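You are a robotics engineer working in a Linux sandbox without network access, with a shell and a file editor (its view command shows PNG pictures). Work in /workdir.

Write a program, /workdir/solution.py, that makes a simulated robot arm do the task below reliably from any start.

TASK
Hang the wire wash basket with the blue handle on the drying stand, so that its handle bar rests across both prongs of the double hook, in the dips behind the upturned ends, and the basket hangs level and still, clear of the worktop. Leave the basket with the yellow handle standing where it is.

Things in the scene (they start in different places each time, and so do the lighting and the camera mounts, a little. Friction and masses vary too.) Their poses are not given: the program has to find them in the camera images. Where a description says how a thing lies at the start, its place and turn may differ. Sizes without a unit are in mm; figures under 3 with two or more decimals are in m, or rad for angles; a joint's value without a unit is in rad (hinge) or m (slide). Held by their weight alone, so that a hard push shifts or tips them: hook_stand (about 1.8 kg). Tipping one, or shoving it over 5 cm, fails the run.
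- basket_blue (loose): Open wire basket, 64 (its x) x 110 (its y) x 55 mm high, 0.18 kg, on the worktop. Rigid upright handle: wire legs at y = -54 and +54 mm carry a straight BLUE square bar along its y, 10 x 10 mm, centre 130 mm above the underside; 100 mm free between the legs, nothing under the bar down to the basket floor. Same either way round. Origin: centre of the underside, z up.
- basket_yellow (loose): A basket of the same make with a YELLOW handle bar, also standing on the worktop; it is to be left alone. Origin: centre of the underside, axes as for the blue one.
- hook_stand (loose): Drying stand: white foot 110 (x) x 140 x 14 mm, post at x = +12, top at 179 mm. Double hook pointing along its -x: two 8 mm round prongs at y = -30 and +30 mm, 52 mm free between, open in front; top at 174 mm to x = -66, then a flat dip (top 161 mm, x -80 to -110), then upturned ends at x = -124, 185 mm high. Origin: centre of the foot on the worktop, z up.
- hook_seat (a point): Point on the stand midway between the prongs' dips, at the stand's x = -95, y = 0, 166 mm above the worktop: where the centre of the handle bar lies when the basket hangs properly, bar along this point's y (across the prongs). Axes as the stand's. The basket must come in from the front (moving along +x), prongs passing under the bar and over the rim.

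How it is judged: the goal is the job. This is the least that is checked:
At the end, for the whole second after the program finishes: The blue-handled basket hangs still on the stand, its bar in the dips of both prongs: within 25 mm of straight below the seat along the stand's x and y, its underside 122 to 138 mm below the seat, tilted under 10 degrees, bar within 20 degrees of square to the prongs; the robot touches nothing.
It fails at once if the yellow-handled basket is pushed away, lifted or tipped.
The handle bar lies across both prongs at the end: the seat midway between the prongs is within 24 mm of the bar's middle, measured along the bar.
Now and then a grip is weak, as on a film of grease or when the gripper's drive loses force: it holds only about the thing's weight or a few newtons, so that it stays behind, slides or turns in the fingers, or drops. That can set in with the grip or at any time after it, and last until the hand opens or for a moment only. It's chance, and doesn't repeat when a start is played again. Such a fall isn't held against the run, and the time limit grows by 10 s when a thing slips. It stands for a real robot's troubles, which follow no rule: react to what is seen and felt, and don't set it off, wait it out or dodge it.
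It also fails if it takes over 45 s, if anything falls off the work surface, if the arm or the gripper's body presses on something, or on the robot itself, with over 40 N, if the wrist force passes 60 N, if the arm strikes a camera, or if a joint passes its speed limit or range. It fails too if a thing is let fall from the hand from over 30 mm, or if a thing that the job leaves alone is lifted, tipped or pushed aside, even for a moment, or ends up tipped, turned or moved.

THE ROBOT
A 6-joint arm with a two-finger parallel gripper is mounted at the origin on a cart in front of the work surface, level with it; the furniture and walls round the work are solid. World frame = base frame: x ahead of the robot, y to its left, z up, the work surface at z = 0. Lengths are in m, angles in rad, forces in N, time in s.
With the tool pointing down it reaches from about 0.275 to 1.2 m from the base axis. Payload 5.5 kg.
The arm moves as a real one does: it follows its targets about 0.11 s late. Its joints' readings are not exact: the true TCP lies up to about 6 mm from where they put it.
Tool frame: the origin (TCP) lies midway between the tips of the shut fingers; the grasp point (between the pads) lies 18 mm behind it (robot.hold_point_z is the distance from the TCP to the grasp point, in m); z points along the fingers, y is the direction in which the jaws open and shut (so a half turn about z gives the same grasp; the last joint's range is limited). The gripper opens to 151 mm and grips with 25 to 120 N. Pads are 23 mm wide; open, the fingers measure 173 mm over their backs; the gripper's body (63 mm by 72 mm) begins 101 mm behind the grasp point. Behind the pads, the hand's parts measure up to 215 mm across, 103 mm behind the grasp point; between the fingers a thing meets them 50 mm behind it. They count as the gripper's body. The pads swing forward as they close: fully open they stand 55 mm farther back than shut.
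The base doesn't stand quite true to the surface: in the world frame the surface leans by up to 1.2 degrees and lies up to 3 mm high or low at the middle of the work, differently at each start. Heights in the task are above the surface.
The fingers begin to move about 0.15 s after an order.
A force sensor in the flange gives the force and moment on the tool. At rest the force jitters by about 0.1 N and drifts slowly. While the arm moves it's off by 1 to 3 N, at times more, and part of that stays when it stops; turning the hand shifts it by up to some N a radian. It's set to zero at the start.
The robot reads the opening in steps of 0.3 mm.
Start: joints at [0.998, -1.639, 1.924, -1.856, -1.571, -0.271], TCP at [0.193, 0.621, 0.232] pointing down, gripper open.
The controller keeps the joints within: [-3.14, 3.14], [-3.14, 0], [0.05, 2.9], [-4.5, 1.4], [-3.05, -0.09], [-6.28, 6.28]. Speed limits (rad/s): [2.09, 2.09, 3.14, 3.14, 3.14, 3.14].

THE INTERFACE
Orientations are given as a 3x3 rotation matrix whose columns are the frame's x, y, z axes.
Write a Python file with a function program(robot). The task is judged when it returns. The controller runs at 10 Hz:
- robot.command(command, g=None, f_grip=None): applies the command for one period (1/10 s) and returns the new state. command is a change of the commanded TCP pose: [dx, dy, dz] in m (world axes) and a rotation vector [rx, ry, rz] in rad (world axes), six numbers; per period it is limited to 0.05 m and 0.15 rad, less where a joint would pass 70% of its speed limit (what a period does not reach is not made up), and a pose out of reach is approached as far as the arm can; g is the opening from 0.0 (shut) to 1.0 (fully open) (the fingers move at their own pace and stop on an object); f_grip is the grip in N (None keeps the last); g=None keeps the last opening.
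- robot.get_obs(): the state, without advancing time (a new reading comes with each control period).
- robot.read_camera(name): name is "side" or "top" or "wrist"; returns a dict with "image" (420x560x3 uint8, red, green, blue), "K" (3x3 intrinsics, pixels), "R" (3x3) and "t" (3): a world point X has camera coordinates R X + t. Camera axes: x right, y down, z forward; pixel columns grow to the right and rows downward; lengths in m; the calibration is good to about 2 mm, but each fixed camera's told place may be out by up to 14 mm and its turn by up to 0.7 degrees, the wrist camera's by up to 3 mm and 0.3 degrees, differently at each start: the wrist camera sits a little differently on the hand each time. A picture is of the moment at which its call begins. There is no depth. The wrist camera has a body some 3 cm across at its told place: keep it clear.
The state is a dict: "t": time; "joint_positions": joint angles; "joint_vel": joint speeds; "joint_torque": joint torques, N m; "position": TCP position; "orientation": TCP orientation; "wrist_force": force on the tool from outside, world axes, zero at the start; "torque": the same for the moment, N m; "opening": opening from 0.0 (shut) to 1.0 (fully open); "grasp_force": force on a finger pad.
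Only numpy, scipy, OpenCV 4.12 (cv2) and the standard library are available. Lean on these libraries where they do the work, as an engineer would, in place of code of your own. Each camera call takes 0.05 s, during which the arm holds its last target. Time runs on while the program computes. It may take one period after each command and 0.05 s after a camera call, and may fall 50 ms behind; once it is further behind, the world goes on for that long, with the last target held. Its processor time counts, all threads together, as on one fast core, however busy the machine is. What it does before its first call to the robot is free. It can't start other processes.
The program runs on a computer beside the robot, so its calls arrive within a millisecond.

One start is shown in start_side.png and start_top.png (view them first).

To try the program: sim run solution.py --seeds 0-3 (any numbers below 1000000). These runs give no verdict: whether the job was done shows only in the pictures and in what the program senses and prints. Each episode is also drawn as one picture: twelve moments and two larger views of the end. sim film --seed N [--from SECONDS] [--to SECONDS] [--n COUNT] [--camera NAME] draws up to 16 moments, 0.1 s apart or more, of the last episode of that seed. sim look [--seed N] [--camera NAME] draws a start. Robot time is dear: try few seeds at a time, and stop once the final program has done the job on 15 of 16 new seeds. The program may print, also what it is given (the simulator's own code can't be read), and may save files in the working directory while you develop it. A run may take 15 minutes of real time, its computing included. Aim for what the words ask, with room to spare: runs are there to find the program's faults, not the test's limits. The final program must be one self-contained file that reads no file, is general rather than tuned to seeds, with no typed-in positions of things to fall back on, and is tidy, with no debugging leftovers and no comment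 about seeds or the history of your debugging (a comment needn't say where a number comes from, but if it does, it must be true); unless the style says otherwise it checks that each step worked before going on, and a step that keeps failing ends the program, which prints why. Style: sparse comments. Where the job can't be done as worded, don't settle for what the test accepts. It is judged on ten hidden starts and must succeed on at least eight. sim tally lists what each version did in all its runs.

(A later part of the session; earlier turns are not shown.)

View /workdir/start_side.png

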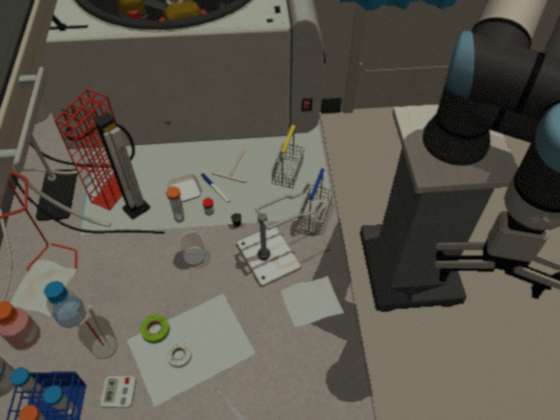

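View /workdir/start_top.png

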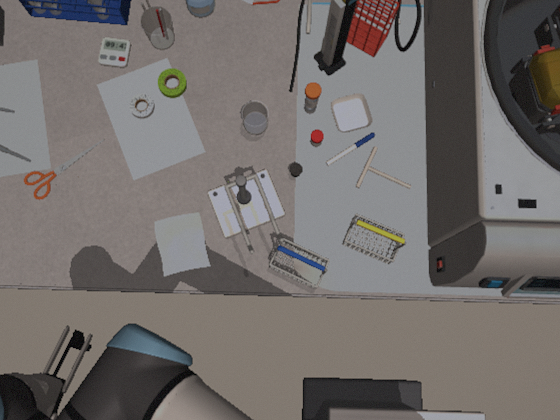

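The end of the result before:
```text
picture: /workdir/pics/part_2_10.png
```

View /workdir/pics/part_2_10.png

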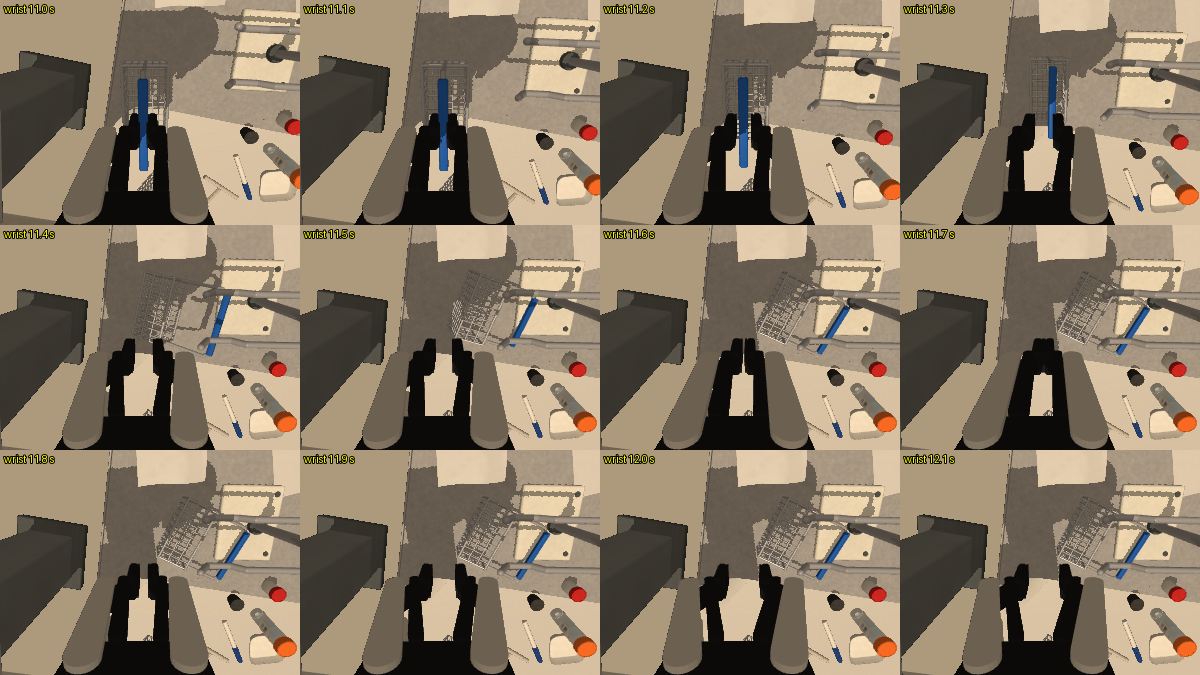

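```bash
cd /workdir; python3 - <<'E'
def rep(a,b):
    global s
    assert s.count(a)==1,a
    s=s.replace(a,b)
s=open('base.py').read()
rep("[-0.150, 0.55 * side, 0.202, 0, -0.25],","[-0.150, 0.55 * side, 0.202, 0, -0.3],")
rep("0.201, 0, -0.25], [-0.132, 0, 0.202, 0, -0.25]","0.201, 0, -0.33], [-0.132, 0, 0.202, 0, -0.3]")
rep("(0.125, -0.152, -0.25), (-0.125, -0.152, -0.25)","(0.125, -0.152, -0.3), (-0.125, -0.152, -0.3)")
rep("[0.04, 0.05, 0.016, 0.35, 0.25]","[0.04, 0.05, 0.016, 0.35, 0.3]")
rep("""            for via in ([], [np.r_[min(over[0], up[0]) - 0.01, up[1], z, up[3] / 2, 0]],
                        [np.r_[-0.225, (up[1] + over[1]) / 2, z, up[3] / 2, 0]]):
""","""            middle = (up[1] + over[1]) / 2
            for via in ([], [(min(over[0], up[0]) - 0.01, up[1])], [(-0.195, middle)], [(-0.225, middle)]):
                via = [np.r_[x, y, z, up[3] / 2, 0] for x, y in via]
""")
open('base.py','w').write(s)
s=open('ctl.py').read()
rep("np.clip(7 * planner.room(path), 0.04, 0.2)","np.clip(10 * planner.room(path), 0.05, 0.22)")
rep("self.ticks % 3","self.ticks % 4")
rep("[0.014, 0.018, 0.006]","[0.012, 0.018, 0.008]")
rep('''    def measure_grasp(self):''','''    def await_rest(self):
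        before = None
        for _ in range(12):
            now = cv2.GaussianBlur(self.arm.look().log_gray(), (0, 0), 1.0)
            if before is not None: print("DBG still", np.sum(np.abs(now - before)[:210] > 0.08))
            if before is not None and np.sum(np.abs(now - before)[:210] > 0.08) < 60:
                return
            before = now
            self.arm.wait(2)
        raise Failure("the basket keeps swinging")

    def measure_grasp(self):''')
rep("                if self.is_hung():\n                    return\n","                if self.is_hung():\n                    return self.await_rest()\n")
open('ctl.py','w').write(s)
s=open('wrap.py').read()
i=s.index("            if 0<=st['n']<5"); j=s.index("            o=robot.command(c,g=g,f_grip=f_grip); log")
s=s[:i]+"""            if 0<=st['n']<8:
                st['n']+=1; o=dict(robot.command(c,g=g,f_grip=f_grip),grasp_force=8.0); log['obs'].append(o); return o
"""+s[j:]
open('wrap.py','w').write(s)
E
OMP_NUM_THREADS=1 python3 t3.py | cut -c1-170 | grep -v leaves | head -24
(cat base.py ctl.py wrap.py; echo "INJECT=lambda o: o['position'][2]>0.165
_h=Job.is_hung; _n=[0]
def _f(s):
    r=_h(s); _n[0]+=r; return r and _n[0]>1
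Job.is_hung=_f") > dev.py; sim run dev.py --seeds 23
```

```text
14 [-0.18  -0.088 -0.97 ] g[0. 0.] entry[-0.175  0.025  0.214 -0.178  0.023] seat[-0.09   0.002  0.061] 5.9/11.1 L0.21 t1.7 n4 z0.29 13.8 t2.9
19 [-0.17  -0.096 -0.502] g[0. 0.] entry[-0.196  0.067  0.195  0.215 -0.14 ] seat[-0.09   0.006 -0.019] 7.6/7.6 L0.35 t1.0 n5 z0.29 9.7 t2.4
20 [-0.184 -0.015 -0.372] g[0. 0.] entry[-0.167 -0.123  0.196 -0.101 -0.477] seat[-0.09  -0.001 -0.07 ] 9.6/11.8 L0.30 t2.1 n4 z0.20 19.5 t2.2
22 [-0.171 -0.098 -1.108] g[0. 0.] entry[-0.174  0.001  0.207  0.041 -0.   ] seat[-0.09   0.003  0.09 ] 9.1/9.8 L0.15 t0.4 n5 z0.29 8.5 t1.7
23 [-0.196 -0.267 -0.345] g[0.   0.12] entry[-0.175 -0.     0.207 -0.006 -0.   ] seat[-0.094  0.001 -0.012] 9.8/9.8 L0.11 t0.2 n4 z0.21 12.2 t0.3
26 [-0.155 -0.112 -0.238] g[0. 0.] entry[-0.176  0.017  0.211 -0.096 -0.009] seat[-0.09   0.003 -0.087] 8.1/9.0 L0.17 t0.3 n5 z0.29 12.3 t1.4
32 [-0.176 -0.098 -0.361] g[0. 0.] entry[-0.192  0.058  0.196  0.138 -0.148] seat[-0.09   0.005 -0.09 ] 7.8/7.8 L0.31 t0.8 n5 z0.29 9.9 t1.5
34 [-0.191 -0.065 -0.515] g[0. 0.] entry[-0.194  0.074  0.195  0.119 -0.157] seat[-0.091  0.001  0.053] 10.6/12.0 L0.31 t1.1 n5 z0.29 9.3 t1.9
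39 [-0.161 -0.11  -0.154] g[0. 0.] entry[-0.174  0.023  0.213 -0.222  0.014] seat[-0.09   0.004 -0.076] 8.5/8.5 L0.18 t0.4 n4 z0.29 9.5 t1.6
41 [-0.157 -0.107  0.001] g[0. 0.] entry[-0.169  0.025  0.214 -0.291  0.08 ] seat[-0.09   0.003  0.09 ] 5.5/5.5 L0.23 t0.4 n5 z0.29 10.9 t1.6
47 [-0.13  -0.266  0.136] g[-0.005  0.24 ] entry[-0.172  0.003  0.209 -0.006  0.01 ] seat[-0.09   0.006 -0.001] 6.1/6.1 L0.12 t0.4 n4 z0.21 3.7 t0.4
48 [-0.176 -0.107 -1.182] g[0. 0.] entry[-0.174  0.002  0.207  0.024 -0.005] seat[-0.092  0.001  0.048] 11.6/12.0 L0.12 t0.4 n5 z0.29 11.8 t1.3
55 [-0.191 -0.031 -0.294] g[0. 0.] entry[-0.18   0.105  0.195  0.133 -0.284] seat[-0.095  0.     0.005] 10.6/11.9 L0.31 t0.9 n4 z0.34 21.9 t1.2
59 [-0.169 -0.052  0.104] g[0. 0.] entry[-0.187  0.093  0.2    0.15  -0.182] seat[-0.092  0.001  0.054] 10.6/12.0 L0.30 t1.4 n4 z0.34 11.8 t2.3
64 [-0.158 -0.11  -0.286] g[0. 0.] entry[-0.173  0.021  0.214 -0.25   0.041] seat[-0.09   0.003 -0.09 ] 8.3/9.1 L0.17 t0.6 n5 z0.29 10.2 t1.6
66 [-0.188 -0.081 -0.776] g[0. 0.] entry[-0.196  0.066  0.194  0.183 -0.156] seat[-0.09   0.004  0.008] 9.9/9.9 L0.33 t1.0 n4 z0.29 9.2 t2.1
76 [-0.129 -0.13  -0.76 ] g[0. 0.] entry[-0.175  0.002  0.207 -0.001  0.   ] seat[-0.095  0.002 -0.002] 10.2/10.2 L0.11 t0.3 n5 z0.21 21.0 t0.4
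78 [-0.252 -0.268 -0.902] g[0.   0.12] entry[-0.175 -0.     0.207 -0.006 -0.   ] seat[-0.094  0.001 -0.012] 9.8/9.8 L0.11 t0.2 n4 z0.21 15.9 t0.3
84 [-0.188 -0.052 -0.678] g[0. 0.] entry[-0.193  0.086  0.194  0.254 -0.258] seat[-0.09   0.002  0.09 ] 7.7/7.7 L0.34 t0.8 n4 z0.34 11.2 t2.0
87 [-0.155 -0.11  -1.234] g[0. 0.] entry[-0.173  0.002  0.209 -0.044  0.016] seat[-0.09   0.004 -0.058] 8.8/8.8 L0.12 t0.3 n5 z0.29 11.6 t1.0
90 [-0.2   -0.061 -0.159] g[0. 0.] entry[-0.182  0.08   0.206  0.023 -0.052] seat[-0.095  0.     0.   ] 11.2/11.8 L0.25 t0.9 n4 z0.29 14.4 t2.0
99 [-0.205 -0.091 -1.023] g[0. 0.] entry[-0.176  0.012  0.21  -0.085 -0.015] seat[-0.095  0.    -0.013] 10.5/11.7 L0.14 t0.7 n4 z0.29 11.9 t1.6
120 [-0.179 -0.01  -0.371] g[0. 0.] entry[-0.168 -0.121  0.196 -0.137 -0.479] seat[-0.09  -0.002 -0.09 ] 8.5/8.5 L0.31 t2.1 n4 z0.20 20.7 t2.3
[[-0.168 -0.121  0.196 -0.137 -0.479]
seed 23: ran (27.52 s, 0.57 s of it while the program computed)
  peaks (forces smoothed over 0.04 s; joint_speed as a share of its limit): {'wrist_N': 9.08, 'joint_speed': 0.36}
  printed:
    DBG yellow 1.0 [-0.1889 -0.2632  0.1311 -0.3366 -0.     -0.0004]
    DBG blue 1.0 [-0.1501 -0.0376  0.1317 -0.533   0.     -0.001 ]
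    DBG plan 6.1833 [0.   0.   0.   0.   0.   0.24] [[-0.1501 -0.0376  0.1437 -0.533   0.    ]
     [-0.1751 -0.0376  0.1437 -0.533   0.    ]
     [-0.1751 -0.0376  0.208  -0.533   0.    ]
     [-0.1723 -0.      0.208  -0.0067  0.0076]
     [-0.1528 -0.      0.2081 -0.0079  0.0064]
     [-0.1333  0.0001  0.2083 -0.0097  0.0054]
     [-0.1137  0.0008  0.209  -0.0119  0.0048]
     [-0.0949 -0.0017  0.2024 -0.0116  0.0032]
     [-0.09    0.0009  0.178  -0.0053  0.    ]
     [-0.09    0.0009  0.166  -0.0053  0.    ]] 0.006186461541801691
    DBG held 8.75 1.0 0.006278315649867374 [-0.0009 -0.0003  0.0003  0.001  -0.      0.2399]
    DBG held 9.4 1.0 0.005136803713527852 [-0.001  -0.0009  0.0032  0.0049 -0.      0.2398]
    INJECT 10.3 [0.5028 0.294  0.1671]
    DBG held 10.65 1.0 0.005136803713527852 [-0.0009 -0.0009  0.0033  0.0042  0.      0.2398]
    DBG held 13.85 1.0 0.005136803713527852 [-0.0009 -0.0009  0.0036  0.0013  0.      0.2398]
    DBG touch True [-0.0898  0.001   0.1677 -0.0053 -0.0006  0.0001]
    DBG blue 1.0 [-0.0898  0.0001  0.1668 -0.0074 -0.     -0.0003]
    DBG plan 18.2 [0. 0. 0. 0. 0. 0.] [[-0.0898  0.0001  0.1788 -0.0074  0.    ]
     [-0.0898  0.0001  0.203  -0.0074  0.    ]
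     [-0.1    -0.      0.2     0.     -0.    ]
     [-0.095   0.      0.178   0.     -0.    ]
     [-0.095   0.      0.166   0.     -0.    ]] 0.011500265449285507
    DBG held 20.35 1.0 0.006278315649867374 [-0.0007 -0.0003  0.0005  0.0039  0.     -0.0001]
    DBG held 21.0 1.0 0.006278315649867374 [-0.0007 -0.0003  0.0007  0.0048  0.     -0.0001]
    DBG held 22.45 1.0 0.006278315649867374 [-0.0007 -0.0002  0.0006  0.0043  0.     -0.0001]
    DBG touch True [-0.0946  0.0001  0.1729  0.     -0.0011  0.0001]
    DBG blue 1.0 [-0.0942  0.      0.1675  0.0024 -0.0001  0.    ]
    DBG still 0
    The blue basket hangs in both dips.
    d/r19771915.pkl
seed 23 drawn, picture: /workdir/pics/film_15_23.png
1 run
```

```bash
cd /workdir; python3 - <<'E'
import pickle,numpy as np
np.set_printoptions(precision=4,suppress=True)
for o in pickle.load(open('d/r19771915.pkl','rb'))['obs']:
    if 22.3<o['t']<24 or 8.5<o['t']<9.6: print(round(o['t'],2),o['position'],o['wrist_force'].round(1),round(o['opening']*151,1),round(o['grasp_force'],1))
E
sed -i 's/\[2\] - rest > 2.5/[2] - rest > 4/' ctl.py
(cat base.py ctl.py wrap.py; echo "INJECT=lambda o: o['position'][2]>0.2") > dev.py; sim run dev.py --seeds 34 | grep -v '^     \['
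```

```text
8.55 [0.5295 0.2974 0.1162] [-0.9  0.1  1.3] 11.7 0.4
8.65 [0.5299 0.2976 0.1167] [-0.   1.4  4.2] 6.3 60.9
8.75 [0.5299 0.2976 0.1167] [-0.   1.1  4.7] 6.3 60.9
8.9 [0.5294 0.2975 0.1168] [-0.   0.1 -1.1] 9.1 16.0
9.0 [0.5289 0.2974 0.1197] [ 0.4  0.1 -1.6] 9.1 11.9
9.1 [0.5286 0.2975 0.1247] [ 0.3 -0.2 -0.2] 5.1 65.8
9.2 [0.5284 0.2976 0.1278] [-0.   0.2 -1.1] 5.1 65.8
9.3 [0.5284 0.2976 0.1284] [-0.3  0.  -1.6] 5.1 65.8
9.4 [0.5283 0.2975 0.1283] [-0.1  0.1 -1.7] 5.1 65.8
9.55 [0.5274 0.2973 0.1287] [ 0.9  0.4 -2.2] 5.1 65.8
22.35 [0.576  0.3381 0.1625] [-1.4  2.2 -2.4] 6.3 60.7
22.45 [0.5761 0.3381 0.1626] [-1.4  2.2 -1.9] 6.3 60.7
22.6 [0.5762 0.3381 0.1623] [-1.3  2.1 -1.8] 6.3 60.7
22.7 [0.5762 0.3381 0.1606] [-1.7  2.3 -1.7] 6.3 60.7
22.8 [0.5761 0.3381 0.1589] [-1.9  1.7 -1.5] 6.0 54.0
22.9 [0.5761 0.3381 0.1586] [-1.1  2.1 -1.6] 4.6 65.6
23.0 [0.5762 0.3381 0.1586] [-1.2  2.2 -1.9] 4.6 65.6
23.1 [0.5762 0.3381 0.1585] [-1.   1.9 -1.8] 4.6 65.6
23.2 [0.5762 0.3381 0.1579] [-0.8  1.2 -0.7] 4.6 65.8
23.3 [0.5765 0.3382 0.1576] [-3.1  1.1  7.1] 4.6 67.1
23.4 [0.5768 0.3383 0.1577] [-3.1  1.5  6.1] 4.6 67.0
23.5 [0.5766 0.3382 0.1579] [-0.9  2.2 -0.9] 4.6 65.6
23.6 [0.5764 0.3382 0.1578] [-1.2  2.1 -0.4] 11.1 0.0
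23.7 [0.5765 0.3382 0.1579] [-1.1  2.4 -0. ] 27.1 0.0
23.8 [0.5765 0.3382 0.1579] [-1.   2.3  0.1] 34.0 0.0
23.9 [0.5763 0.3382 0.1585] [-1.2  2.3 -0.7] 34.0 0.0
seed 34: ran (35.34 s, 1.44 s of it while the program computed)
  peaks (forces smoothed over 0.04 s; joint_speed as a share of its limit): {'wrist_N': 11.16, 'joint_speed': 0.3}
  printed:
    DBG yellow 1.0 [-0.1847 -0.0611  0.1306 -0.5177 -0.     -0.0001]
    DBG blue 1.0 [-0.0971 -0.1501  0.1273 -1.1448  0.      0.0008]
    DBG plan 5.8583 [0. 0. 0. 0. 0. 0.] [[-0.0971 -0.1501  0.1393 -1.1448  0.    ]
    DBG held 8.475 1.0 0.006563693633952255 [ 0.0003 -0.0002 -0.0009 -0.0004  0.0001 -0.0001]
    DBG held 9.125 1.0 0.006563693633952255 [ 0.0004 -0.0002 -0.0009 -0.0001  0.0002 -0.0002]
    INJECT 9.925 [0.5871 0.1784 0.2111]
    DBG held 10.225 1.0 0.006563693633952255 [ 0.0004 -0.0002 -0.0009 -0.0004  0.0003 -0.0003]
    DBG touch True [-0.0967 -0.1503  0.1286 -1.1448 -0.0009  0.0007]
    Trying again: the basket slid in the fingers.
    DBG blue 1.0 [-0.0972 -0.1505  0.1262 -1.1451  0.0001  0.0001]
    DBG plan 16.475 [0. 0. 0. 0. 0. 0.] [[-0.0972 -0.1505  0.1382 -1.1451  0.    ]
    DBG held 19.2667 1.0 0.006849071618037135 [ 0.0003 -0.0002 -0.0021 -0.0004  0.0001 -0.    ]
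    DBG held 19.9167 1.0 0.006849071618037135 [ 0.0003 -0.0002 -0.0022 -0.0007  0.0002 -0.0001]
    DBG held 29.1667 1.0 0.006849071618037135 [ 0.0003 -0.0004 -0.0023  0.0001  0.0003 -0.0003]
    DBG touch True [-0.0896  0.002   0.1652  0.09   -0.001  -0.0001]
    DBG blue 1.0 [-0.0896  0.0018  0.1644  0.0876 -0.      0.0012]
    DBG still 2
    The blue basket hangs in both dips.
    d/r19977390.pkl
seed 34 drawn, picture: /workdir/pics/film_16_34.png
1 run
```

```bash
cd /workdir; python3 - <<'E'
import re
def rep(a,b):
    global s
    assert s.count(a)==1,a
    s=s.replace(a,b)
def between(a,b,new):
    global s
    i=s.index(a); j=s.index(b,i); s=s[:i]+new+s[j:]
s=open('base.py').read()+open('ctl.py').read()
s=''.join(l for l in s.splitlines(True) if 'DBG' not in l)
rep("min(np.searchsorted(times, t), len(path) - 2)","np.searchsorted(times[:-1], t) - 1")
between("            except (Slip, Upset) as trouble:","        self.blue = self.stand @ to_pose(seat)",'''            except (Slip, Upset) as trouble:
                done += self.arm.progress
                self.blue = self.stand @ to_pose(path[done])
                moved = self.measure_grasp()
                if isinstance(trouble, Upset):
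                    self.put_back(planner, path[:max(done - 2, 2)], rest)
                    raise
                if moved > 0.003:
                    print(f"The bar slid {1000 * moved:.0f} mm in the fingers.")
                    self.arm.move(self.blue @ self.grasp, speed=0.1)
                early = done < len(path) / 3
                if abs(self.grasp[1, 3]) > 0.009 or (early and (moved > 0.003 or not self.firm)):
                    self.put_back(planner, path[:max(done + 1, 2)], rest)
                    raise Retry("the grip gave way")
''')
rep("    def plan(self):",'''    def put_back(self, planner, path, rest):
        self.carry(planner, path[::-1], self.watch_fall)
        self.set_down(rest)

    def plan(self):''')
rep('''        touched = self.arm.touch_down(0.016)
        self.blue = self.stand @ to_pose(bar)
''','''        self.blue = self.stand @ to_pose(bar)
        if not self.arm.touch_down(0.016):
            print("No support was felt under the basket.")
''')
rep('''        self.arm.move(self.stand @ pose([0, 0, 0.008]) @ to_pose(bar) @ self.grasp, speed=0.05)
        self.blue = self.stand @ to_pose(bar)
''','''        self.blue = self.stand @ to_pose(bar)
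        self.arm.move(pose([0, 0, 0.008]) @ self.blue @ self.grasp, speed=0.05)
''')
rep('''        self.blue = self.stand @ to_pose(seat)
        self.measure_grasp()
''','''        self.blue = self.stand @ to_pose(seat)
        self.measure_grasp()
''')
rep('''        for spot in ([-0.10, -0.02, 0.27], [-0.03, 0.0, 0.29], None):
            if spot is None:
                raise Failure("the stand cannot be measured")
''','''        for spot in ([-0.10, -0.02, 0.27], [-0.03, 0.0, 0.29]):
''')
rep('''            if share > 0.55:
                break
''','''            if share > 0.55:
                break
        else:
            raise Failure("the stand cannot be measured")
''')
rep('''"""Where the hand is on the bar, as the wrist camera sees it."""''','''"""See where the hand is on the bar; returns how far that has changed."""''')
rep("[:210] > 0.08) < 60","[:len(now) // 2] > 0.08) < 60")
rep("        self.mount = relative(self.look().pose","        self.mount = relative(self.look().pose")
open('solution.py','w').write(s)
E
awk 'length>120' solution.py; python3 -m pyflakes solution.py 2>/dev/null; sed -n '/^# ---.* planning/,$p' solution.py
```

```text
        seating = (path[:, 2] < SEAT[2] + HOVER) & (path[:, 2] > SEAT[2] - 1e-6) & (np.abs(path[:, 0] - SEAT[0]) < 0.008)
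# ---------------------------------------------------------------- planning, in the stand's frame
# A path is a list of bar poses (x, y, z, yaw, pitch). What moves is boxes; what stands is spheres.

BASKET_BOXES = [([0, 0, 0], [0.005, 0.056, 0.005]),
                ([0, 0.054, -0.036], [0.003, 0.004, 0.040]),
                ([0, -0.054, -0.036], [0.003, 0.004, 0.040]),
                ([0, 0, -0.102], [0.033, 0.056, 0.028])]


def hand_boxes(gap):
    return [([0, 0, 0], [gap / 2 + 0.011, 0.012, 0.018]),
            ([0, 0, 0.028], [gap / 2 + 0.022, 0.014, 0.012]),
            ([0, 0, 0.120], [gap / 2 + 0.040, 0.020, 0.083]),
            ([0, 0, 0.200], [0.065, 0.037, 0.110])]


def spheres(points, radius):
    return np.c_[points, np.full(len(points), radius)]


def stand_spheres():
    parts = [spheres(polyline([(x, y, z) for x, z in PRONG], 0.006), PRONG_R) for y in (-PRONG_Y, PRONG_Y)]
    foot = [(0.05, -0.065), (-0.05, -0.065), (-0.05, 0.065), (0.05, 0.065)]
    parts.append(spheres(polyline([(x, y, 0.009) for x, y in foot], 0.03), 0.005))
    parts.append(spheres(line([0.012, 0, 0.02], [0.012, 0, 0.172], 0.03), 0.011))
    return np.vstack(parts)


def basket_spheres(T):
    handle = [(0, -0.054, -0.075), (0, -0.054, 0), (0, 0.054, 0), (0, 0.054, -0.075)]
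    rim = [(x * 0.031, y * 0.054, -0.076) for x, y in ((1, 1), (1, -1), (-1, -1), (-1, 1), (1, 1))]
    return np.vstack([spheres(apply(T, line([0, -0.047, 0], [0, 0.047, 0], 0.007)), 0.006),
                      spheres(apply(T, polyline(handle, 0.009)), 0.003),
                      spheres(apply(T, polyline(rim, 0.009)), 0.002)])


def box_gaps(path, boxes, balls):
    """Distance from each box to the nearest ball at each pose of the path."""
    turns = Rotation.from_euler("ZYX", np.pad(path[:, 3:], ((0, 0), (0, 6 - path.shape[1])))).as_matrix()
    local = np.float32(turns.transpose(0, 2, 1) @ (balls[:, :3].T - path[:, :3, None])).transpose(1, 0, 2).copy()
    radii, gaps = np.float32(balls[:, 3]), []
    for centre, half in np.float32(boxes):
        d = np.abs(local - centre[:, None, None]) - half[:, None, None]
        outside = np.sqrt((np.maximum(d, 0) ** 2).sum(0))
        gaps.append((outside + np.minimum(d.max(0), 0) - radii).min(1))
    return np.array(gaps, float).T


def travel(a, b):
    """How far the basket's farthest part moves between two poses."""
    d = np.abs(b - a)
    return np.linalg.norm(d[..., :3], axis=-1) + 0.065 * d[..., 3] + 0.13 * d[..., 4]


def densify(nodes, step):
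    return np.vstack([np.linspace(a, b, int(travel(a, b) / step) + 1, endpoint=False)
                      for a, b in zip(nodes, nodes[1:])] + [nodes[-1]])


class Planner:
    AMPLE, LEAST = 0.0095, 0.0005  # on top of the millimetre by which each shape is padded

    def __init__(self, yellow):
        self.stand, self.yellow = stand_spheres(), basket_spheres(yellow)
        self.boxes = BASKET_BOXES + hand_boxes(0.01)[:3]

    def choose_grasp(self, blue):
        """Pose of the grasp point on the bar; it is shifted or leant along the bar only to gain room."""
        options = []
        for shift, lean in itertools.product((0, 0.005, -0.005), (0, 0.12, -0.12, 0.24, -0.24)):
            grasp = pose([0, shift, 0], roll=lean)
            path = np.array([to_vector(blue @ grasp @ pose([0, 0, h])) for h in np.arange(0, 0.1, 0.01)])
            room = box_gaps(path, hand_boxes(GAP), np.vstack([self.stand, self.yellow])).min()
            options.append((min(room, self.AMPLE) - 0.5 * abs(shift) - 0.015 * abs(lean), room, grasp))
        _, room, grasp = max(options, key=lambda o: o[0])
        if room < self.LEAST:
            raise Failure("there is no room for the fingers at the blue bar")
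        width = 0.012 + 0.018 * abs(to_vector(grasp)[5])
        self.boxes = BASKET_BOXES + [(apply(grasp, np.array(centre)), np.maximum(half, [0, width, 0]))
                                     for centre, half in hand_boxes(0.01)[:3]]
        return grasp

    def gaps(self, path):
        stand = box_gaps(path, self.boxes, self.stand)
        seating = (path[:, 2] < SEAT[2] + HOVER) & (path[:, 2] > SEAT[2] - 1e-6) & (np.abs(path[:, 0] - SEAT[0]) < 0.008)
        stand[seating & (np.abs(path[:, 1]) < 0.02), 0] = HOVER
        return stand, box_gaps(path, self.boxes[:4], self.yellow)

    def room(self, path):
        stand, yellow = self.gaps(path)
        return np.minimum(stand.min(1), yellow.min(1))

    def improve_entry(self, sketch):
        """Bend a sketched way on to the hook for room. Its first and last legs stay vertical."""
        sketch = np.array(sketch, float)
        count = len(sketch)
        source = np.r_[0, np.arange(count), count - 1]
        rise = np.zeros((count + 2, 5))
        rise[0, 2], rise[-2, 2] = 0.085, HOVER
        along = np.linspace(0, count + 1, 10 * (count + 1) + 1)
        blend = np.maximum(1 - np.abs(along[:, None] - np.arange(count + 2)), 0)
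        weights = blend @ np.eye(count)[source]
        play = np.tile([0.04, 0.05, 0.016, 0.35, 0.3], (count, 1))
        play[-1] = [0.005, 0.010, 1e-7, 0.09, 1e-7]
        stiffness = np.tile([3, 3, 8, 0.7, 0.4], (count, 1))
        stiffness[-1] = [90, 20, 1, 5, 1]
        smoothing = np.kron(np.diff(np.eye(count), axis=0), np.diag([25, 20, 25, 3, 2]))
        springs = np.vstack([np.diag(stiffness.ravel()), smoothing])

        def crowding(path):
            stand, yellow = self.gaps(path)
            return 2 * np.c_[np.maximum(1 - stand / 0.013, 0), np.maximum(1 - yellow / 0.016, 0)] ** 2

        def nodes(x):
            return (sketch + x.reshape(count, 5))[source] + rise

        def residuals(x):
            return np.r_[crowding(blend @ nodes(x)).ravel(), springs @ x]

        def jacobian(x):
            path = blend @ nodes(x)
            here = crowding(path)
            near = here.max(1) >= min(here.max(), 0.02)
            slopes = np.zeros(here.shape + (5,))
            for k, h in enumerate((2e-4, 2e-4, 2e-4, 2e-3, 2e-3)):
                slopes[near, :, k] = (crowding(path[near] + h * np.eye(5)[k]) - here[near]) / h
            return np.vstack([np.einsum("sbk,sn->sbnk", slopes, weights).reshape(-1, count * 5), springs])

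        x = least_squares(residuals, np.zeros(count * 5), jacobian, bounds=(-play.ravel(), play.ravel()),
                          x_scale=np.tile([0.01, 0.01, 0.01, 0.1, 0.1], count), ftol=1e-3, max_nfev=30).x
        return nodes(x)[1:], self.room(densify(nodes(x), 0.002)).min()

    def entry(self):
        """Way from a staging pose to the seat: from the front if there is room, else from a side."""
        end = [[-0.100, 0, 0.200, 0, 0], [*SEAT, 0, 0]]
        sketches = [[[x, 0, PASS_Z, 0, 0] for x in (-0.176, -0.157, -0.138, -0.119)] + end]
        for side, x, tilt in ((0.06, -0.176, 0.0), (0.125, -0.152, -0.3), (-0.125, -0.152, -0.3)):
            sketches.append([[x, side, PASS_Z, 0, tilt], [-0.150, 0.55 * side, 0.202, 0, -0.3],
                             [-0.148, 0.08 * side, 0.201, 0, -0.33], [-0.132, 0, 0.202, 0, -0.3],
                             [-0.116, 0, 0.202, 0, -0.15]] + end)
        best = (None, -np.inf)
        for sketch in sketches:
            nodes, room = self.improve_entry(sketch)
            if room > best[1] + 0.001:
                best = nodes, room
            if best[1] > self.AMPLE or best[1] > max(self.room(best[0][-1:])[0] - 0.001, 0.005):
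                break
        if best[1] < self.LEAST:
            raise Failure("the yellow basket leaves no room to hang the blue one")
        return best[0]

    def transfer(self, start, staging):
        """Short, low way from just above the worktop to the staging pose."""
        need = self.room(np.array([start, staging])).min()
        known = {}

        def leg_room(a, b):
            key = a.tobytes() + b.tobytes()
            if key not in known:
                known[key] = self.room(densify([a, b], 0.008)[1:]).min()
            return known[key]

        steps = [np.zeros(2)] + [r * np.array([np.cos(a), np.sin(a)])
                                 for r in (0.025, 0.05, 0.08) for a in np.radians(np.arange(90, 271, 30))]
        routes = []
        for step, z in itertools.product(steps, (staging[2], 0.290, 0.340)):
            out = start + np.r_[step, 0, 0, 0]
            up, over = np.r_[out[:2], z, out[3:]], np.r_[staging[:2], z, staging[3:]]
            middle = (up[1] + over[1]) / 2
            for via in ([], [(min(over[0], up[0]) - 0.01, up[1])], [(-0.195, middle)], [(-0.225, middle)]):
                via = [np.r_[x, y, z, up[3] / 2, 0] for x, y in via]
                nodes = np.array([start, out, up, *via, over, staging])
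                nodes = nodes[np.r_[True, travel(nodes[:-1], nodes[1:]) > 1e-6]]
                routes.append((travel(nodes[:-1], nodes[1:]).sum() + 3 * np.linalg.norm(step), nodes))
        routes.sort(key=lambda r: r[0])
        for margin in (0.018, 0.012, 0.008, 0.004, self.LEAST):
            for _, nodes in routes:
                legs = list(zip(nodes, nodes[1:]))
                if all(leg_room(a, b) > min(margin, need - 0.001 if i in (0, len(legs) - 1) else margin)
                       for i, (a, b) in enumerate(legs)):
                    return nodes
        raise Failure("there is no free way from the blue basket to the hook")


# ---------------------------------------------------------------- motion

class Arm:
    """Moves the hand frame: origin at the grasp point, y along the pads' width, z up the fingers."""

    def __init__(self, robot):
        self.robot = robot
        self.state = robot.get_obs()
        self.tool = pose([0, 0, -abs(robot.hold_point_z)]) @ TOOL_DOWN
        self.target = self.hand
        self.mount = relative(self.look().pose, self.hand)
        self.progress = 0

    @property
    def hand(self):
        T = pose(self.state["position"])
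        T[:3, :3] = self.state["orientation"]
        return T @ np.linalg.inv(self.tool)

    @property
    def gap(self):
        return self.state["opening"] * STROKE

    @property
    def grips(self):
        return self.state["grasp_force"] > GRIP / 2

    def look(self, camera="wrist"):
        return View(self.robot.read_camera(camera))

    def step(self, target, gap=None):
        old, new = self.target @ self.tool, target @ self.tool
        turn = Rotation.from_matrix(new[:3, :3] @ old[:3, :3].T).as_rotvec()
        self.state = self.robot.command(np.r_[new[:3, 3] - old[:3, 3], turn],
                                        g=None if gap is None else gap / STROKE, f_grip=GRIP)
        self.target = target

    def wait(self, periods, gap=None):
        for _ in range(periods):
            self.step(self.target, gap)

    def follow(self, path, speed, frame=np.eye(4), offset=np.eye(4), gap=None, watch=None):
        """Run along a dense path, slowing at its corners, and stop if something resists."""
        steps = np.diff(path, axis=0) * np.r_[1, 1, 1, 0.25, 0.25, 0.25][:path.shape[1]] + 1e-9
        ds = np.linalg.norm(steps, axis=1)
        bend = np.linalg.norm(np.diff(unit(steps), axis=0), axis=1)
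        v = np.minimum(speed, np.r_[0.01, 0.03 / (bend + 0.01), 0.01])
        s = np.r_[0, np.cumsum(ds)]
        v = np.sqrt((v ** 2 + 2 * ACCELERATION * np.abs(s[:, None] - s)).min(1))
        times = np.r_[0, np.cumsum(2 * ds / (v[1:] + v[:-1]))]
        rest = self.state["wrist_force"]
        for t in np.linspace(0, times[-1], int(times[-1] / 0.1) + 2)[1:]:
            self.progress = np.searchsorted(times[:-1], t) - 1
            self.step(frame @ to_pose([np.interp(t, times, column) for column in path.T]) @ offset, gap)
            if np.linalg.norm(self.state["wrist_force"] - rest) > 12:
                raise Upset("the hand met something")
            if watch:
                watch()
        self.wait(3)
        # The controller does not make up for what a period did not reach.
        if np.linalg.norm(self.hand[:3, 3] - self.target[:3, 3]) > 0.004:
            self.wait(2)
            self.target = self.hand
            raise Upset("the hand did not get where it was sent")

    def move(self, *targets, speed=0.32, gap=None):
        nodes = np.array([to_vector(T) for T in (self.target, *targets)])
        nodes[:, 3] = np.unwrap(nodes[:, 3])
        self.follow(densify(nodes, 0.003), speed, gap=gap)

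    def touch_down(self, depth):
        """Creep down until the load is carried; says whether it was within depth."""
        rest = self.state["wrist_force"][2]
        for _ in range(int(depth / 0.0007)):
            self.step(pose([0, 0, -0.0007]) @ self.target)
            if self.state["wrist_force"][2] - rest > 4:
                self.step(pose([0, 0, 0.0003]) @ self.hand)
                return True
        return False

    def let_go(self):
        for _ in range(12):
            self.wait(1, GAP)
            if self.gap > GAP - 0.003:
                return
        raise Failure("the fingers do not open")

    def withdraw(self):
        """Back out along the fingers to above everything that stands nearby."""
        rise = 0.26 - self.target[2, 3]
        if rise > 0.005:
            self.move(self.target @ pose([0, 0, rise / self.target[2, 2]]), speed=0.15)


# ---------------------------------------------------------------- the job

class Job:
    def __init__(self, robot):
        self.arm = Arm(robot)
        self.stand = self.blue = self.yellow = None
        self.grasp = self.silhouette = None
        self.ticks, self.firm = 0, False

    def upright(self, T, z=BAR_Z):
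        v = to_vector(relative(self.stand, T))
        return self.stand @ pose([v[0], v[1], z], half_turn(v[3]))

    def overview(self):
        """Rough places from the top camera."""
        top = self.arm.look("top")
        middle = top.on_level([top.K[:2, 2]], 0.0)[0]
        self.stand, score = search_stand(top, middle, 0.28, np.radians(np.arange(0, 360, 3)))
        if score < 0.35:
            raise Failure("the stand is not to be seen")
        self.blue, self.yellow = (search_bar(top, colour, BAR_Z, middle, 0.4) for colour in ("blue", "yellow"))
        if self.blue is None or self.yellow is None:
            raise Failure("a basket is not to be seen")

    def survey(self):
        """Measure the stand and the yellow basket, with the hand turned as it will be at the hook."""
        arm, rough = self.arm, self.stand
        for spot in ([-0.10, -0.02, 0.27], [-0.03, 0.0, 0.29]):
            arm.move(rough @ pose(spot), gap=STROKE)
            view = arm.look()
            turns = to_vector(rough)[3] + np.radians(np.arange(-6, 6.1, 1.5))
            self.stand, share = fit_stand([view], search_stand(view, rough[:3, 3], 0.045, turns)[0])
            if share > 0.55:
                break
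        else:
            raise Failure("the stand cannot be measured")
        shift = pose(self.stand[:3, 3] - rough[:3, 3])
        self.blue, self.yellow = self.upright(shift @ self.blue), self.upright(shift @ self.yellow)
        views = [view]
        for dx in (-0.04, 0.04):
            x, y = relative(self.stand, self.yellow)[:2, 3]
            arm.move(self.stand @ pose([x + dx, y + 0.02, 0.27]))
            views.append(arm.look())
            yellow, share = fit_bar(views[-1:], "yellow", self.yellow)
            if share > 0.5:
                self.yellow = yellow
                return views
        raise Failure("the yellow basket is not standing where it was")

    def find_fallen(self, views):
        """Rough place of the blue bar after a fall."""
        near = self.blue[:3, 3]
        for spot in (None, [0, 0.02, 0.17], [0, -0.10, 0.2], [0, 0.14, 0.2]):
            if spot:
                self.arm.move(self.stand @ pose(relative(self.stand, self.blue)[:3, 3] + spot))
                views = [self.arm.look()]
            for view in views:
                bar = search_bar(view, "blue", BAR_Z, near, 0.25)
                if bar is not None:
                    self.blue = self.upright(bar)
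                    return
        raise Failure("the blue basket fell and cannot be found")

    def measure_blue(self, heights):
        """Look at the blue bar from above, with the hand turned as for the grasp."""
        self.arm.move(self.blue @ pose([0, 0.01, 0.135]), gap=0.06)
        view = self.arm.look()
        bar, share = max((fit_bar([view], "blue", self.upright(self.blue, z), (1, 1, 0.008, 1, 0.002, 0.02), 0.04)
                          for z in heights), key=lambda fit: fit[1])
        if share < 0.45:
            raise Upset("the blue bar is not where it was expected")
        self.blue = bar

    def is_hung(self):
        """Whether the bar lies level and square in both dips."""
        v = to_vector(relative(self.stand, self.blue))
        return (np.abs(v[:3] - SEAT) < [0.012, 0.018, 0.008]).all() and abs(half_turn(v[3])) < 0.25 and abs(v[5]) < 0.1

    def await_rest(self):
        before = None
        for _ in range(12):
            now = cv2.GaussianBlur(self.arm.look().log_gray(), (0, 0), 1.0)
            if before is not None and np.sum(np.abs(now - before)[:len(now) // 2] > 0.08) < 60:
                return
            before = now
            self.arm.wait(2)
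        raise Failure("the basket keeps swinging")

    def measure_grasp(self):
        """See where the hand is on the bar; returns how far that has changed."""
        view = self.arm.look()
        hand = view.pose @ self.arm.mount
        bar, share = fit_held_bar(view, hand @ np.linalg.inv(self.grasp))
        if share < 0.4 or not 0.003 < self.arm.gap < 0.014:
            raise Upset("the bar is not in the fingers")
        outline = np.zeros(view.image.shape[:2], np.uint8)
        cv2.fillConvexPoly(outline, cv2.convexHull(np.int32(view.project(apply(bar, BAR_CORNERS)))), 1)
        self.silhouette = cv2.erode(outline & (view.tint("blue") > 0.3), np.ones((3, 3), np.uint8)) > 0
        change = relative(self.grasp, relative(bar, hand))
        self.grasp, self.firm = relative(bar, hand), self.arm.grips
        return np.linalg.norm(apply(change, BAR_CORNERS) - BAR_CORNERS, axis=1).max()

    def watch_fall(self):
        if self.arm.gap < 0.003:
            raise Upset("the basket fell from the fingers")

    def watch_slip(self):
        self.watch_fall()
        if self.firm and not self.arm.grips:
            raise Slip
        self.ticks += 1
        if self.ticks % 4 == 0 and np.sum(self.arm.look().tint("blue")[self.silhouette] < 0.15) > 30:
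            raise Slip

    def carry(self, planner, path, watch):
        speed = np.clip(10 * planner.room(path), 0.05, 0.22)
        self.arm.follow(path, speed, self.stand, self.grasp, watch=watch)

    def set_down(self, bar):
        """Lower the bar to a resting pose by touch, and open the hand."""
        self.blue = self.stand @ to_pose(bar)
        self.arm.move(pose([0, 0, 0.008]) @ self.blue @ self.grasp, speed=0.05)
        if not self.arm.touch_down(0.016):
            print("No support was felt under the basket.")
        self.arm.let_go()

    def put_back(self, planner, path, rest):
        self.carry(planner, path[::-1], self.watch_fall)
        self.set_down(rest)

    def plan(self):
        """The grasp, and the bar's way from where it rests to the seat."""
        planner = Planner(relative(self.stand, self.yellow))
        rest = to_vector(relative(self.stand, self.blue))
        on_hook = rest[2] > 0.155 and -0.125 < rest[0] < 0 and abs(rest[1]) < 0.025 and abs(rest[3]) < 0.7
        if abs(rest[5]) > 0.15 or not (on_hook or abs(rest[2] - BAR_Z) < 0.012):
            raise Failure("the blue basket has tipped over or is caught, and cannot be picked up by its bar")
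        rest = np.r_[rest[:4], 0]
        self.grasp = planner.choose_grasp(to_pose(rest))
        entry, start = planner.entry(), rest + [0, 0, FIRST_LIFT, 0, 0]
        if on_hook:
            nodes = [start, np.r_[start[:2], 0.203, start[3:]], *entry[-3:]]
        else:
            nodes = [*planner.transfer(start, entry[0]), *entry[1:]]
        return planner, rest, densify(nodes[:-1], 0.004), nodes[-1]

    def pick(self, rest, lifted):
        arm = self.arm
        grip = self.stand @ to_pose(rest) @ self.grasp
        arm.move(grip @ pose([0, 0, 0.1]), grip, speed=0.15, gap=GAP)
        arm.wait(5, 0.0)
        if not arm.grips:
            raise Retry("the grip is weak")
        self.measure_grasp()
        arm.move(self.stand @ to_pose(lifted) @ self.grasp)
        if self.measure_grasp() > 0.004 or not arm.grips:
            arm.move(grip)
            raise Retry("the grip gave way on lifting")

    def hang(self):
        planner, rest, path, seat = self.plan()
        self.pick(rest, path[0])
        done = 0
        while True:
            try:
                self.carry(planner, path[done:], self.watch_slip)
                break
            except (Slip, Upset) as trouble:
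                done += self.arm.progress
                self.blue = self.stand @ to_pose(path[done])
                moved = self.measure_grasp()
                if isinstance(trouble, Upset):
                    self.put_back(planner, path[:max(done - 2, 2)], rest)
                    raise
                if moved > 0.003:
                    print(f"The bar slid {1000 * moved:.0f} mm in the fingers.")
                    self.arm.move(self.blue @ self.grasp, speed=0.1)
                early = done < len(path) / 3
                if abs(self.grasp[1, 3]) > 0.009 or (early and (moved > 0.003 or not self.firm)):
                    self.put_back(planner, path[:max(done + 1, 2)], rest)
                    raise Retry("the grip gave way")
        self.blue = self.stand @ to_pose(seat)
        self.measure_grasp()
        self.set_down(seat)
        self.arm.withdraw()

    def run(self):
        self.overview()
        self.survey()
        lost = False
        for attempt in range(ATTEMPTS + 1):
            try:
                if lost:
                    self.find_fallen(self.survey())
                    lost = False
                self.measure_blue((SEAT[2], BAR_Z, 0.03) if attempt else (BAR_Z,))
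                if self.is_hung():
                    return self.await_rest()
                if attempt < ATTEMPTS:
                    self.hang()
            except Retry as why:
                print(f"Trying again: {why}.")
                lost = isinstance(why, Upset)
                self.arm.let_go()
                self.arm.withdraw()
        raise Failure(f"the basket does not hang after {ATTEMPTS} attempts")


def program(robot):
    try:
        Job(robot).run()
        print("The blue basket hangs in both dips.")
    except (Failure, Retry) as why:
        print(f"Stopped: {why}.")
```

```bash
cd /workdir; python3 - <<'E'
def rep(a,b):
    global s
    assert s.count(a)==1,a
    s=s.replace(a,b)
s=open('solution.py').read()
rep('''        seating = (path[:, 2] < SEAT[2] + HOVER) & (path[:, 2] > SEAT[2] - 1e-6) & (np.abs(path[:, 0] - SEAT[0]) < 0.008)
        stand[seating & (np.abs(path[:, 1]) < 0.02), 0] = HOVER
''','''        # Just above the seat the bar is meant to meet the prongs.
        seating = (np.abs(path[:, :3] - SEAT - [0, 0, HOVER / 2]) < [0.008, 0.02, HOVER / 2 + 1e-6]).all(1)
        stand[seating, 0] = HOVER
''')
rep("# on top of the millimetre by which each shape is padded","# besides the millimetre of padding on each basket")
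rep("        rest = np.r_[rest[:4], 0]\n","        rest = np.r_[rest[:2], rest[2] if on_hook else (rest[2] + BAR_Z) / 2, rest[3], 0]\n")
open('solution.py','w').write(s)
E
sim run solution.py --seeds 1000-1007
```

```text
seed 1000: ran (18.9 s, 0.25 s of it while the program computed)
  peaks (forces smoothed over 0.04 s; joint_speed as a share of its limit): {'wrist_N': 9.21, 'joint_speed': 0.42}
  printed:
    The blue basket hangs in both dips.
seed 1001: ran (24.03 s, 0.23 s of it while the program computed)
  peaks (forces smoothed over 0.04 s; joint_speed as a share of its limit): {'wrist_N': 10.18, 'joint_speed': 0.33}
  printed:
    Trying again: the grip gave way on lifting.
    The blue basket hangs in both dips.
seed 1002: ran (24.23 s, 0.73 s of it while the program computed)
  peaks (forces smoothed over 0.04 s; joint_speed as a share of its limit): {'wrist_N': 8.9, 'joint_speed': 0.42}
  printed:
    The blue basket hangs in both dips.
seed 1003: ran (19.25 s, 0.25 s of it while the program computed)
  peaks (forces smoothed over 0.04 s; joint_speed as a share of its limit): {'wrist_N': 8.93, 'joint_speed': 0.35}
  printed:
    The blue basket hangs in both dips.
seed 1004: ran (19.89 s, 0.44 s of it while the program computed)
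  peaks (forces smoothed over 0.04 s; joint_speed as a share of its limit): {'wrist_N': 10.91, 'joint_speed': 0.29}
  printed:
    The blue basket hangs in both dips.
seed 1005: ran (17.45 s, 0.15 s of it while the program computed)
  peaks (forces smoothed over 0.04 s; joint_speed as a share of its limit): {'wrist_N': 11.71, 'joint_speed': 0.3}
  printed:
    The blue basket hangs in both dips.
seed 1006: ran (18.5 s, 0.1 s of it while the program computed)
  peaks (forces smoothed over 0.04 s; joint_speed as a share of its limit): {'wrist_N': 6.77, 'joint_speed': 0.38}
  printed:
    The blue basket hangs in both dips.
seed 1007: ran (19.66 s, 0.16 s of it while the program computed)
  peaks (forces smoothed over 0.04 s; joint_speed as a share of its limit): {'wrist_N': 6.33, 'joint_speed': 0.28}
  printed:
    The blue basket hangs in both dips.
seed 1000 drawn, picture: /workdir/pics/film_24_1000.png
seed 1001 drawn, picture: /workdir/pics/film_24_1001.png
seed 1002 drawn, picture: /workdir/pics/film_24_1002.png
seed 1003 drawn, picture: /workdir/pics/film_24_1003.png
seed 1004 drawn, picture: /workdir/pics/film_24_1004.png
seed 1005 drawn, picture: /workdir/pics/film_24_1005.png
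seed 1006 drawn, picture: /workdir/pics/film_24_1006.png
seed 1007 drawn, picture: /workdir/pics/film_24_1007.png
8 run
```

```bash
cd /workdir; sim run solution.py --seeds 1008-1015; sim tally | tail -3; python3 -c "
import cv2,numpy as np,glob
im=[]
for s in range(1000,1016):
  a=cv2.imread(sorted(glob.glob(f'pics/film_*_{s}.png'))[-1]); b=np.hstack([cv2.resize(a[715:1005,150:480],(290,255)),cv2.resize(a[450+60:450+190,900+100:900+200],(196,255),interpolation=cv2.INTER_CUBIC)]); b=cv2.convertScaleAbs(b,alpha=1.25); cv2.putText(b,str(s),(5,20),0,.7,(0,0,255),2); im.append(b)
cv2.imwrite('m.png',np.vstack([np.hstack(im[i:i+4]) for i in range(0,16,4)]))"
```

View /workdir/m.png

```text
seed 1008: ran (21.95 s, 0.35 s of it while the program computed)
  peaks (forces smoothed over 0.04 s; joint_speed as a share of its limit): {'wrist_N': 8.56, 'joint_speed': 0.42}
  printed:
    The blue basket hangs in both dips.
seed 1009: ran (20.57 s, 0.17 s of it while the program computed)
  peaks (forces smoothed over 0.04 s; joint_speed as a share of its limit): {'wrist_N': 6.92, 'joint_speed': 0.33}
  printed:
    The blue basket hangs in both dips.
seed 1010: ran (29.67 s, 0.88 s of it while the program computed)
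  peaks (forces smoothed over 0.04 s; joint_speed as a share of its limit): {'wrist_N': 6.81, 'joint_speed': 0.43}
  printed:
    Trying again: the grip gave way on lifting.
    The blue basket hangs in both dips.
seed 1011: ran (17.47 s, 0.12 s of it while the program computed)
  peaks (forces smoothed over 0.04 s; joint_speed as a share of its limit): {'wrist_N': 8.93, 'joint_speed': 0.26}
  printed:
    The blue basket hangs in both dips.
seed 1012: ran (21.83 s, 0.68 s of it while the program computed)
  peaks (forces smoothed over 0.04 s; joint_speed as a share of its limit): {'wrist_N': 5.04, 'joint_speed': 0.29}
  printed:
    The blue basket hangs in both dips.
seed 1013: ran (19.67 s, 0.17 s of it while the program computed)
  peaks (forces smoothed over 0.04 s; joint_speed as a share of its limit): {'wrist_N': 8.98, 'joint_speed': 0.34}
  printed:
    The blue basket hangs in both dips.
seed 1014: ran (19.49 s, 0.19 s of it while the program computed)
  peaks (forces smoothed over 0.04 s; joint_speed as a share of its limit): {'wrist_N': 10.57, 'joint_speed': 0.31}
  printed:
    The blue basket hangs in both dips.
seed 1015: ran (20.23 s, 0.13 s of it while the program computed)
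  peaks (forces smoothed over 0.04 s; joint_speed as a share of its limit): {'wrist_N': 8.72, 'joint_speed': 0.44}
  printed:
    The blue basket hangs in both dips.
seed 1008 drawn, picture: /workdir/pics/film_32_1008.png
seed 1009 drawn, picture: /workdir/pics/film_32_1009.png
seed 1010 drawn, picture: /workdir/pics/film_32_1010.png
seed 1011 drawn, picture: /workdir/pics/film_32_1011.png
seed 1012 drawn, picture: /workdir/pics/film_32_1012.png
seed 1013 drawn, picture: /workdir/pics/film_32_1013.png
seed 1014 drawn, picture: /workdir/pics/film_32_1014.png
seed 1015 drawn, picture: /workdir/pics/film_32_1015.png
8 run
version 9, dev.py: 1 runs, on seeds 23; peak wrist force 9 N, highest fall 0 mm, largest shift of a thing to be left alone 0 mm
version 10, dev.py: 1 runs, on seeds 34; peak wrist force 11 N, highest fall 0 mm, largest shift of a thing to be left alone 0 mm
version 11, solution.py as it stands: 16 runs, on seeds 1000-1015; peak wrist force 12 N, highest fall 0 mm, largest shift of a thing to be left alone 0 mm
```

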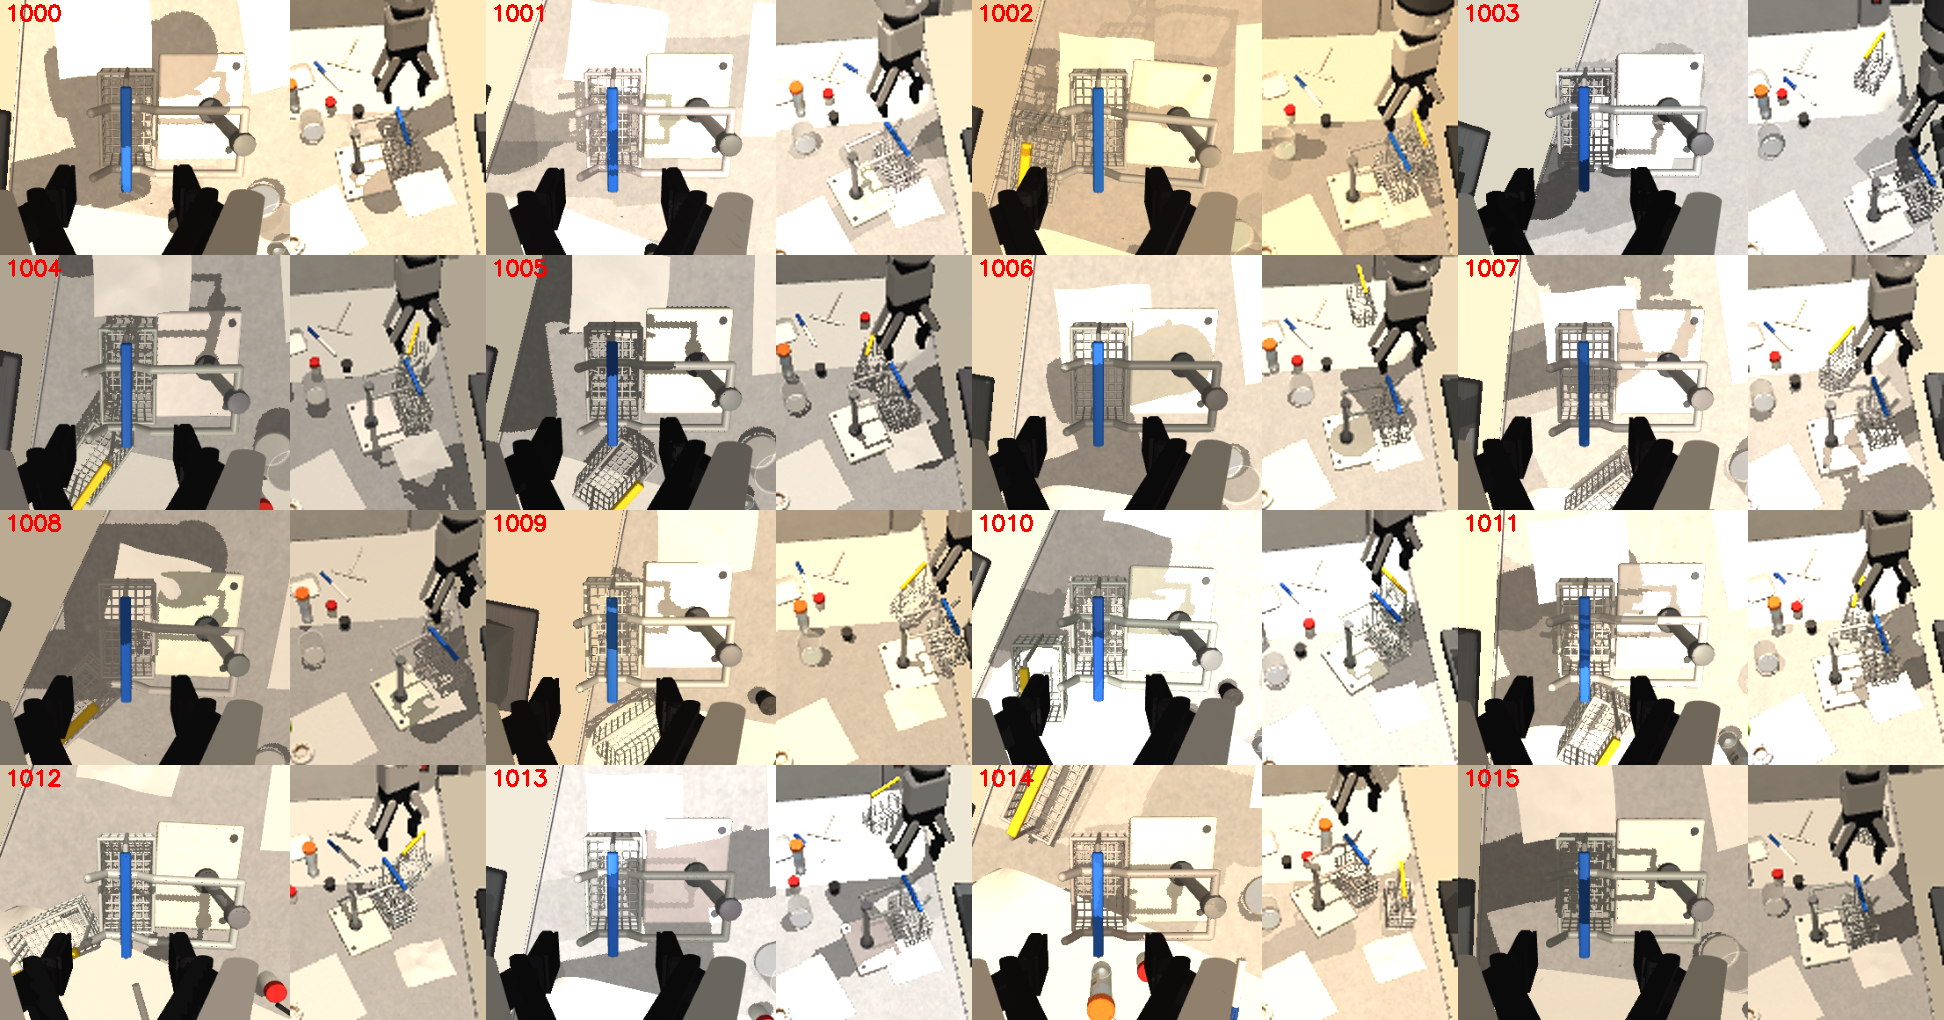

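```bash
cd /workdir; grep -nE "DBG|seed|open\(|pickle|^import|^from" solution.py; wc -l solution.py; sim tally | cut -c1-170
```

```text
2:import itertools
4:import cv2
5:import numpy as np
6:from scipy.ndimage import map_coordinates
7:from scipy.optimize import least_squares
8:from scipy.spatial.transform import Rotation
785 solution.py
version 1, probe.py: 1 runs, on seeds 1; peak wrist force 0 N, highest fall 0 mm, largest shift of a thing to be left alone 0 mm
version 2, probe.py: 2 runs, on seeds 2,5; peak wrist force 1 N, highest fall 0 mm, largest shift of a thing to be left alone 0 mm
version 3, dev.py: 1 runs, on seeds 10; peak wrist force 13 N, highest fall 0 mm, largest shift of a thing to be left alone 0 mm
version 4, dev.py: 3 runs, on seeds 14,20,47; peak wrist force 9 N, highest fall 0 mm, largest shift of a thing to be left alone 0 mm
version 5, dev.py: 4 runs, on seeds 2,14,20,94; peak wrist force 28 N, highest fall 0 mm, largest shift of a thing to be left alone 0 mm
version 6, dev.py: 1 runs, on seeds 10; peak wrist force 5 N, highest fall 61 mm, largest shift of a thing to be left alone 0 mm
version 7, dev.py: 1 runs, on seeds 15; peak wrist force 4 N, highest fall 119 mm, largest shift of a thing to be left alone 0 mm
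version 8, dev.py: 1 runs, on seeds 24; peak wrist force 8 N, highest fall 0 mm, largest shift of a thing to be left alone 0 mm
version 9, dev.py: 1 runs, on seeds 23; peak wrist force 9 N, highest fall 0 mm, largest shift of a thing to be left alone 0 mm
version 10, dev.py: 1 runs, on seeds 34; peak wrist force 11 N, highest fall 0 mm, largest shift of a thing to be left alone 0 mm
version 11, solution.py as it stands: 16 runs, on seeds 1000-1015; peak wrist force 12 N, highest fall 0 mm, largest shift of a thing to be left alone 0 mm
```

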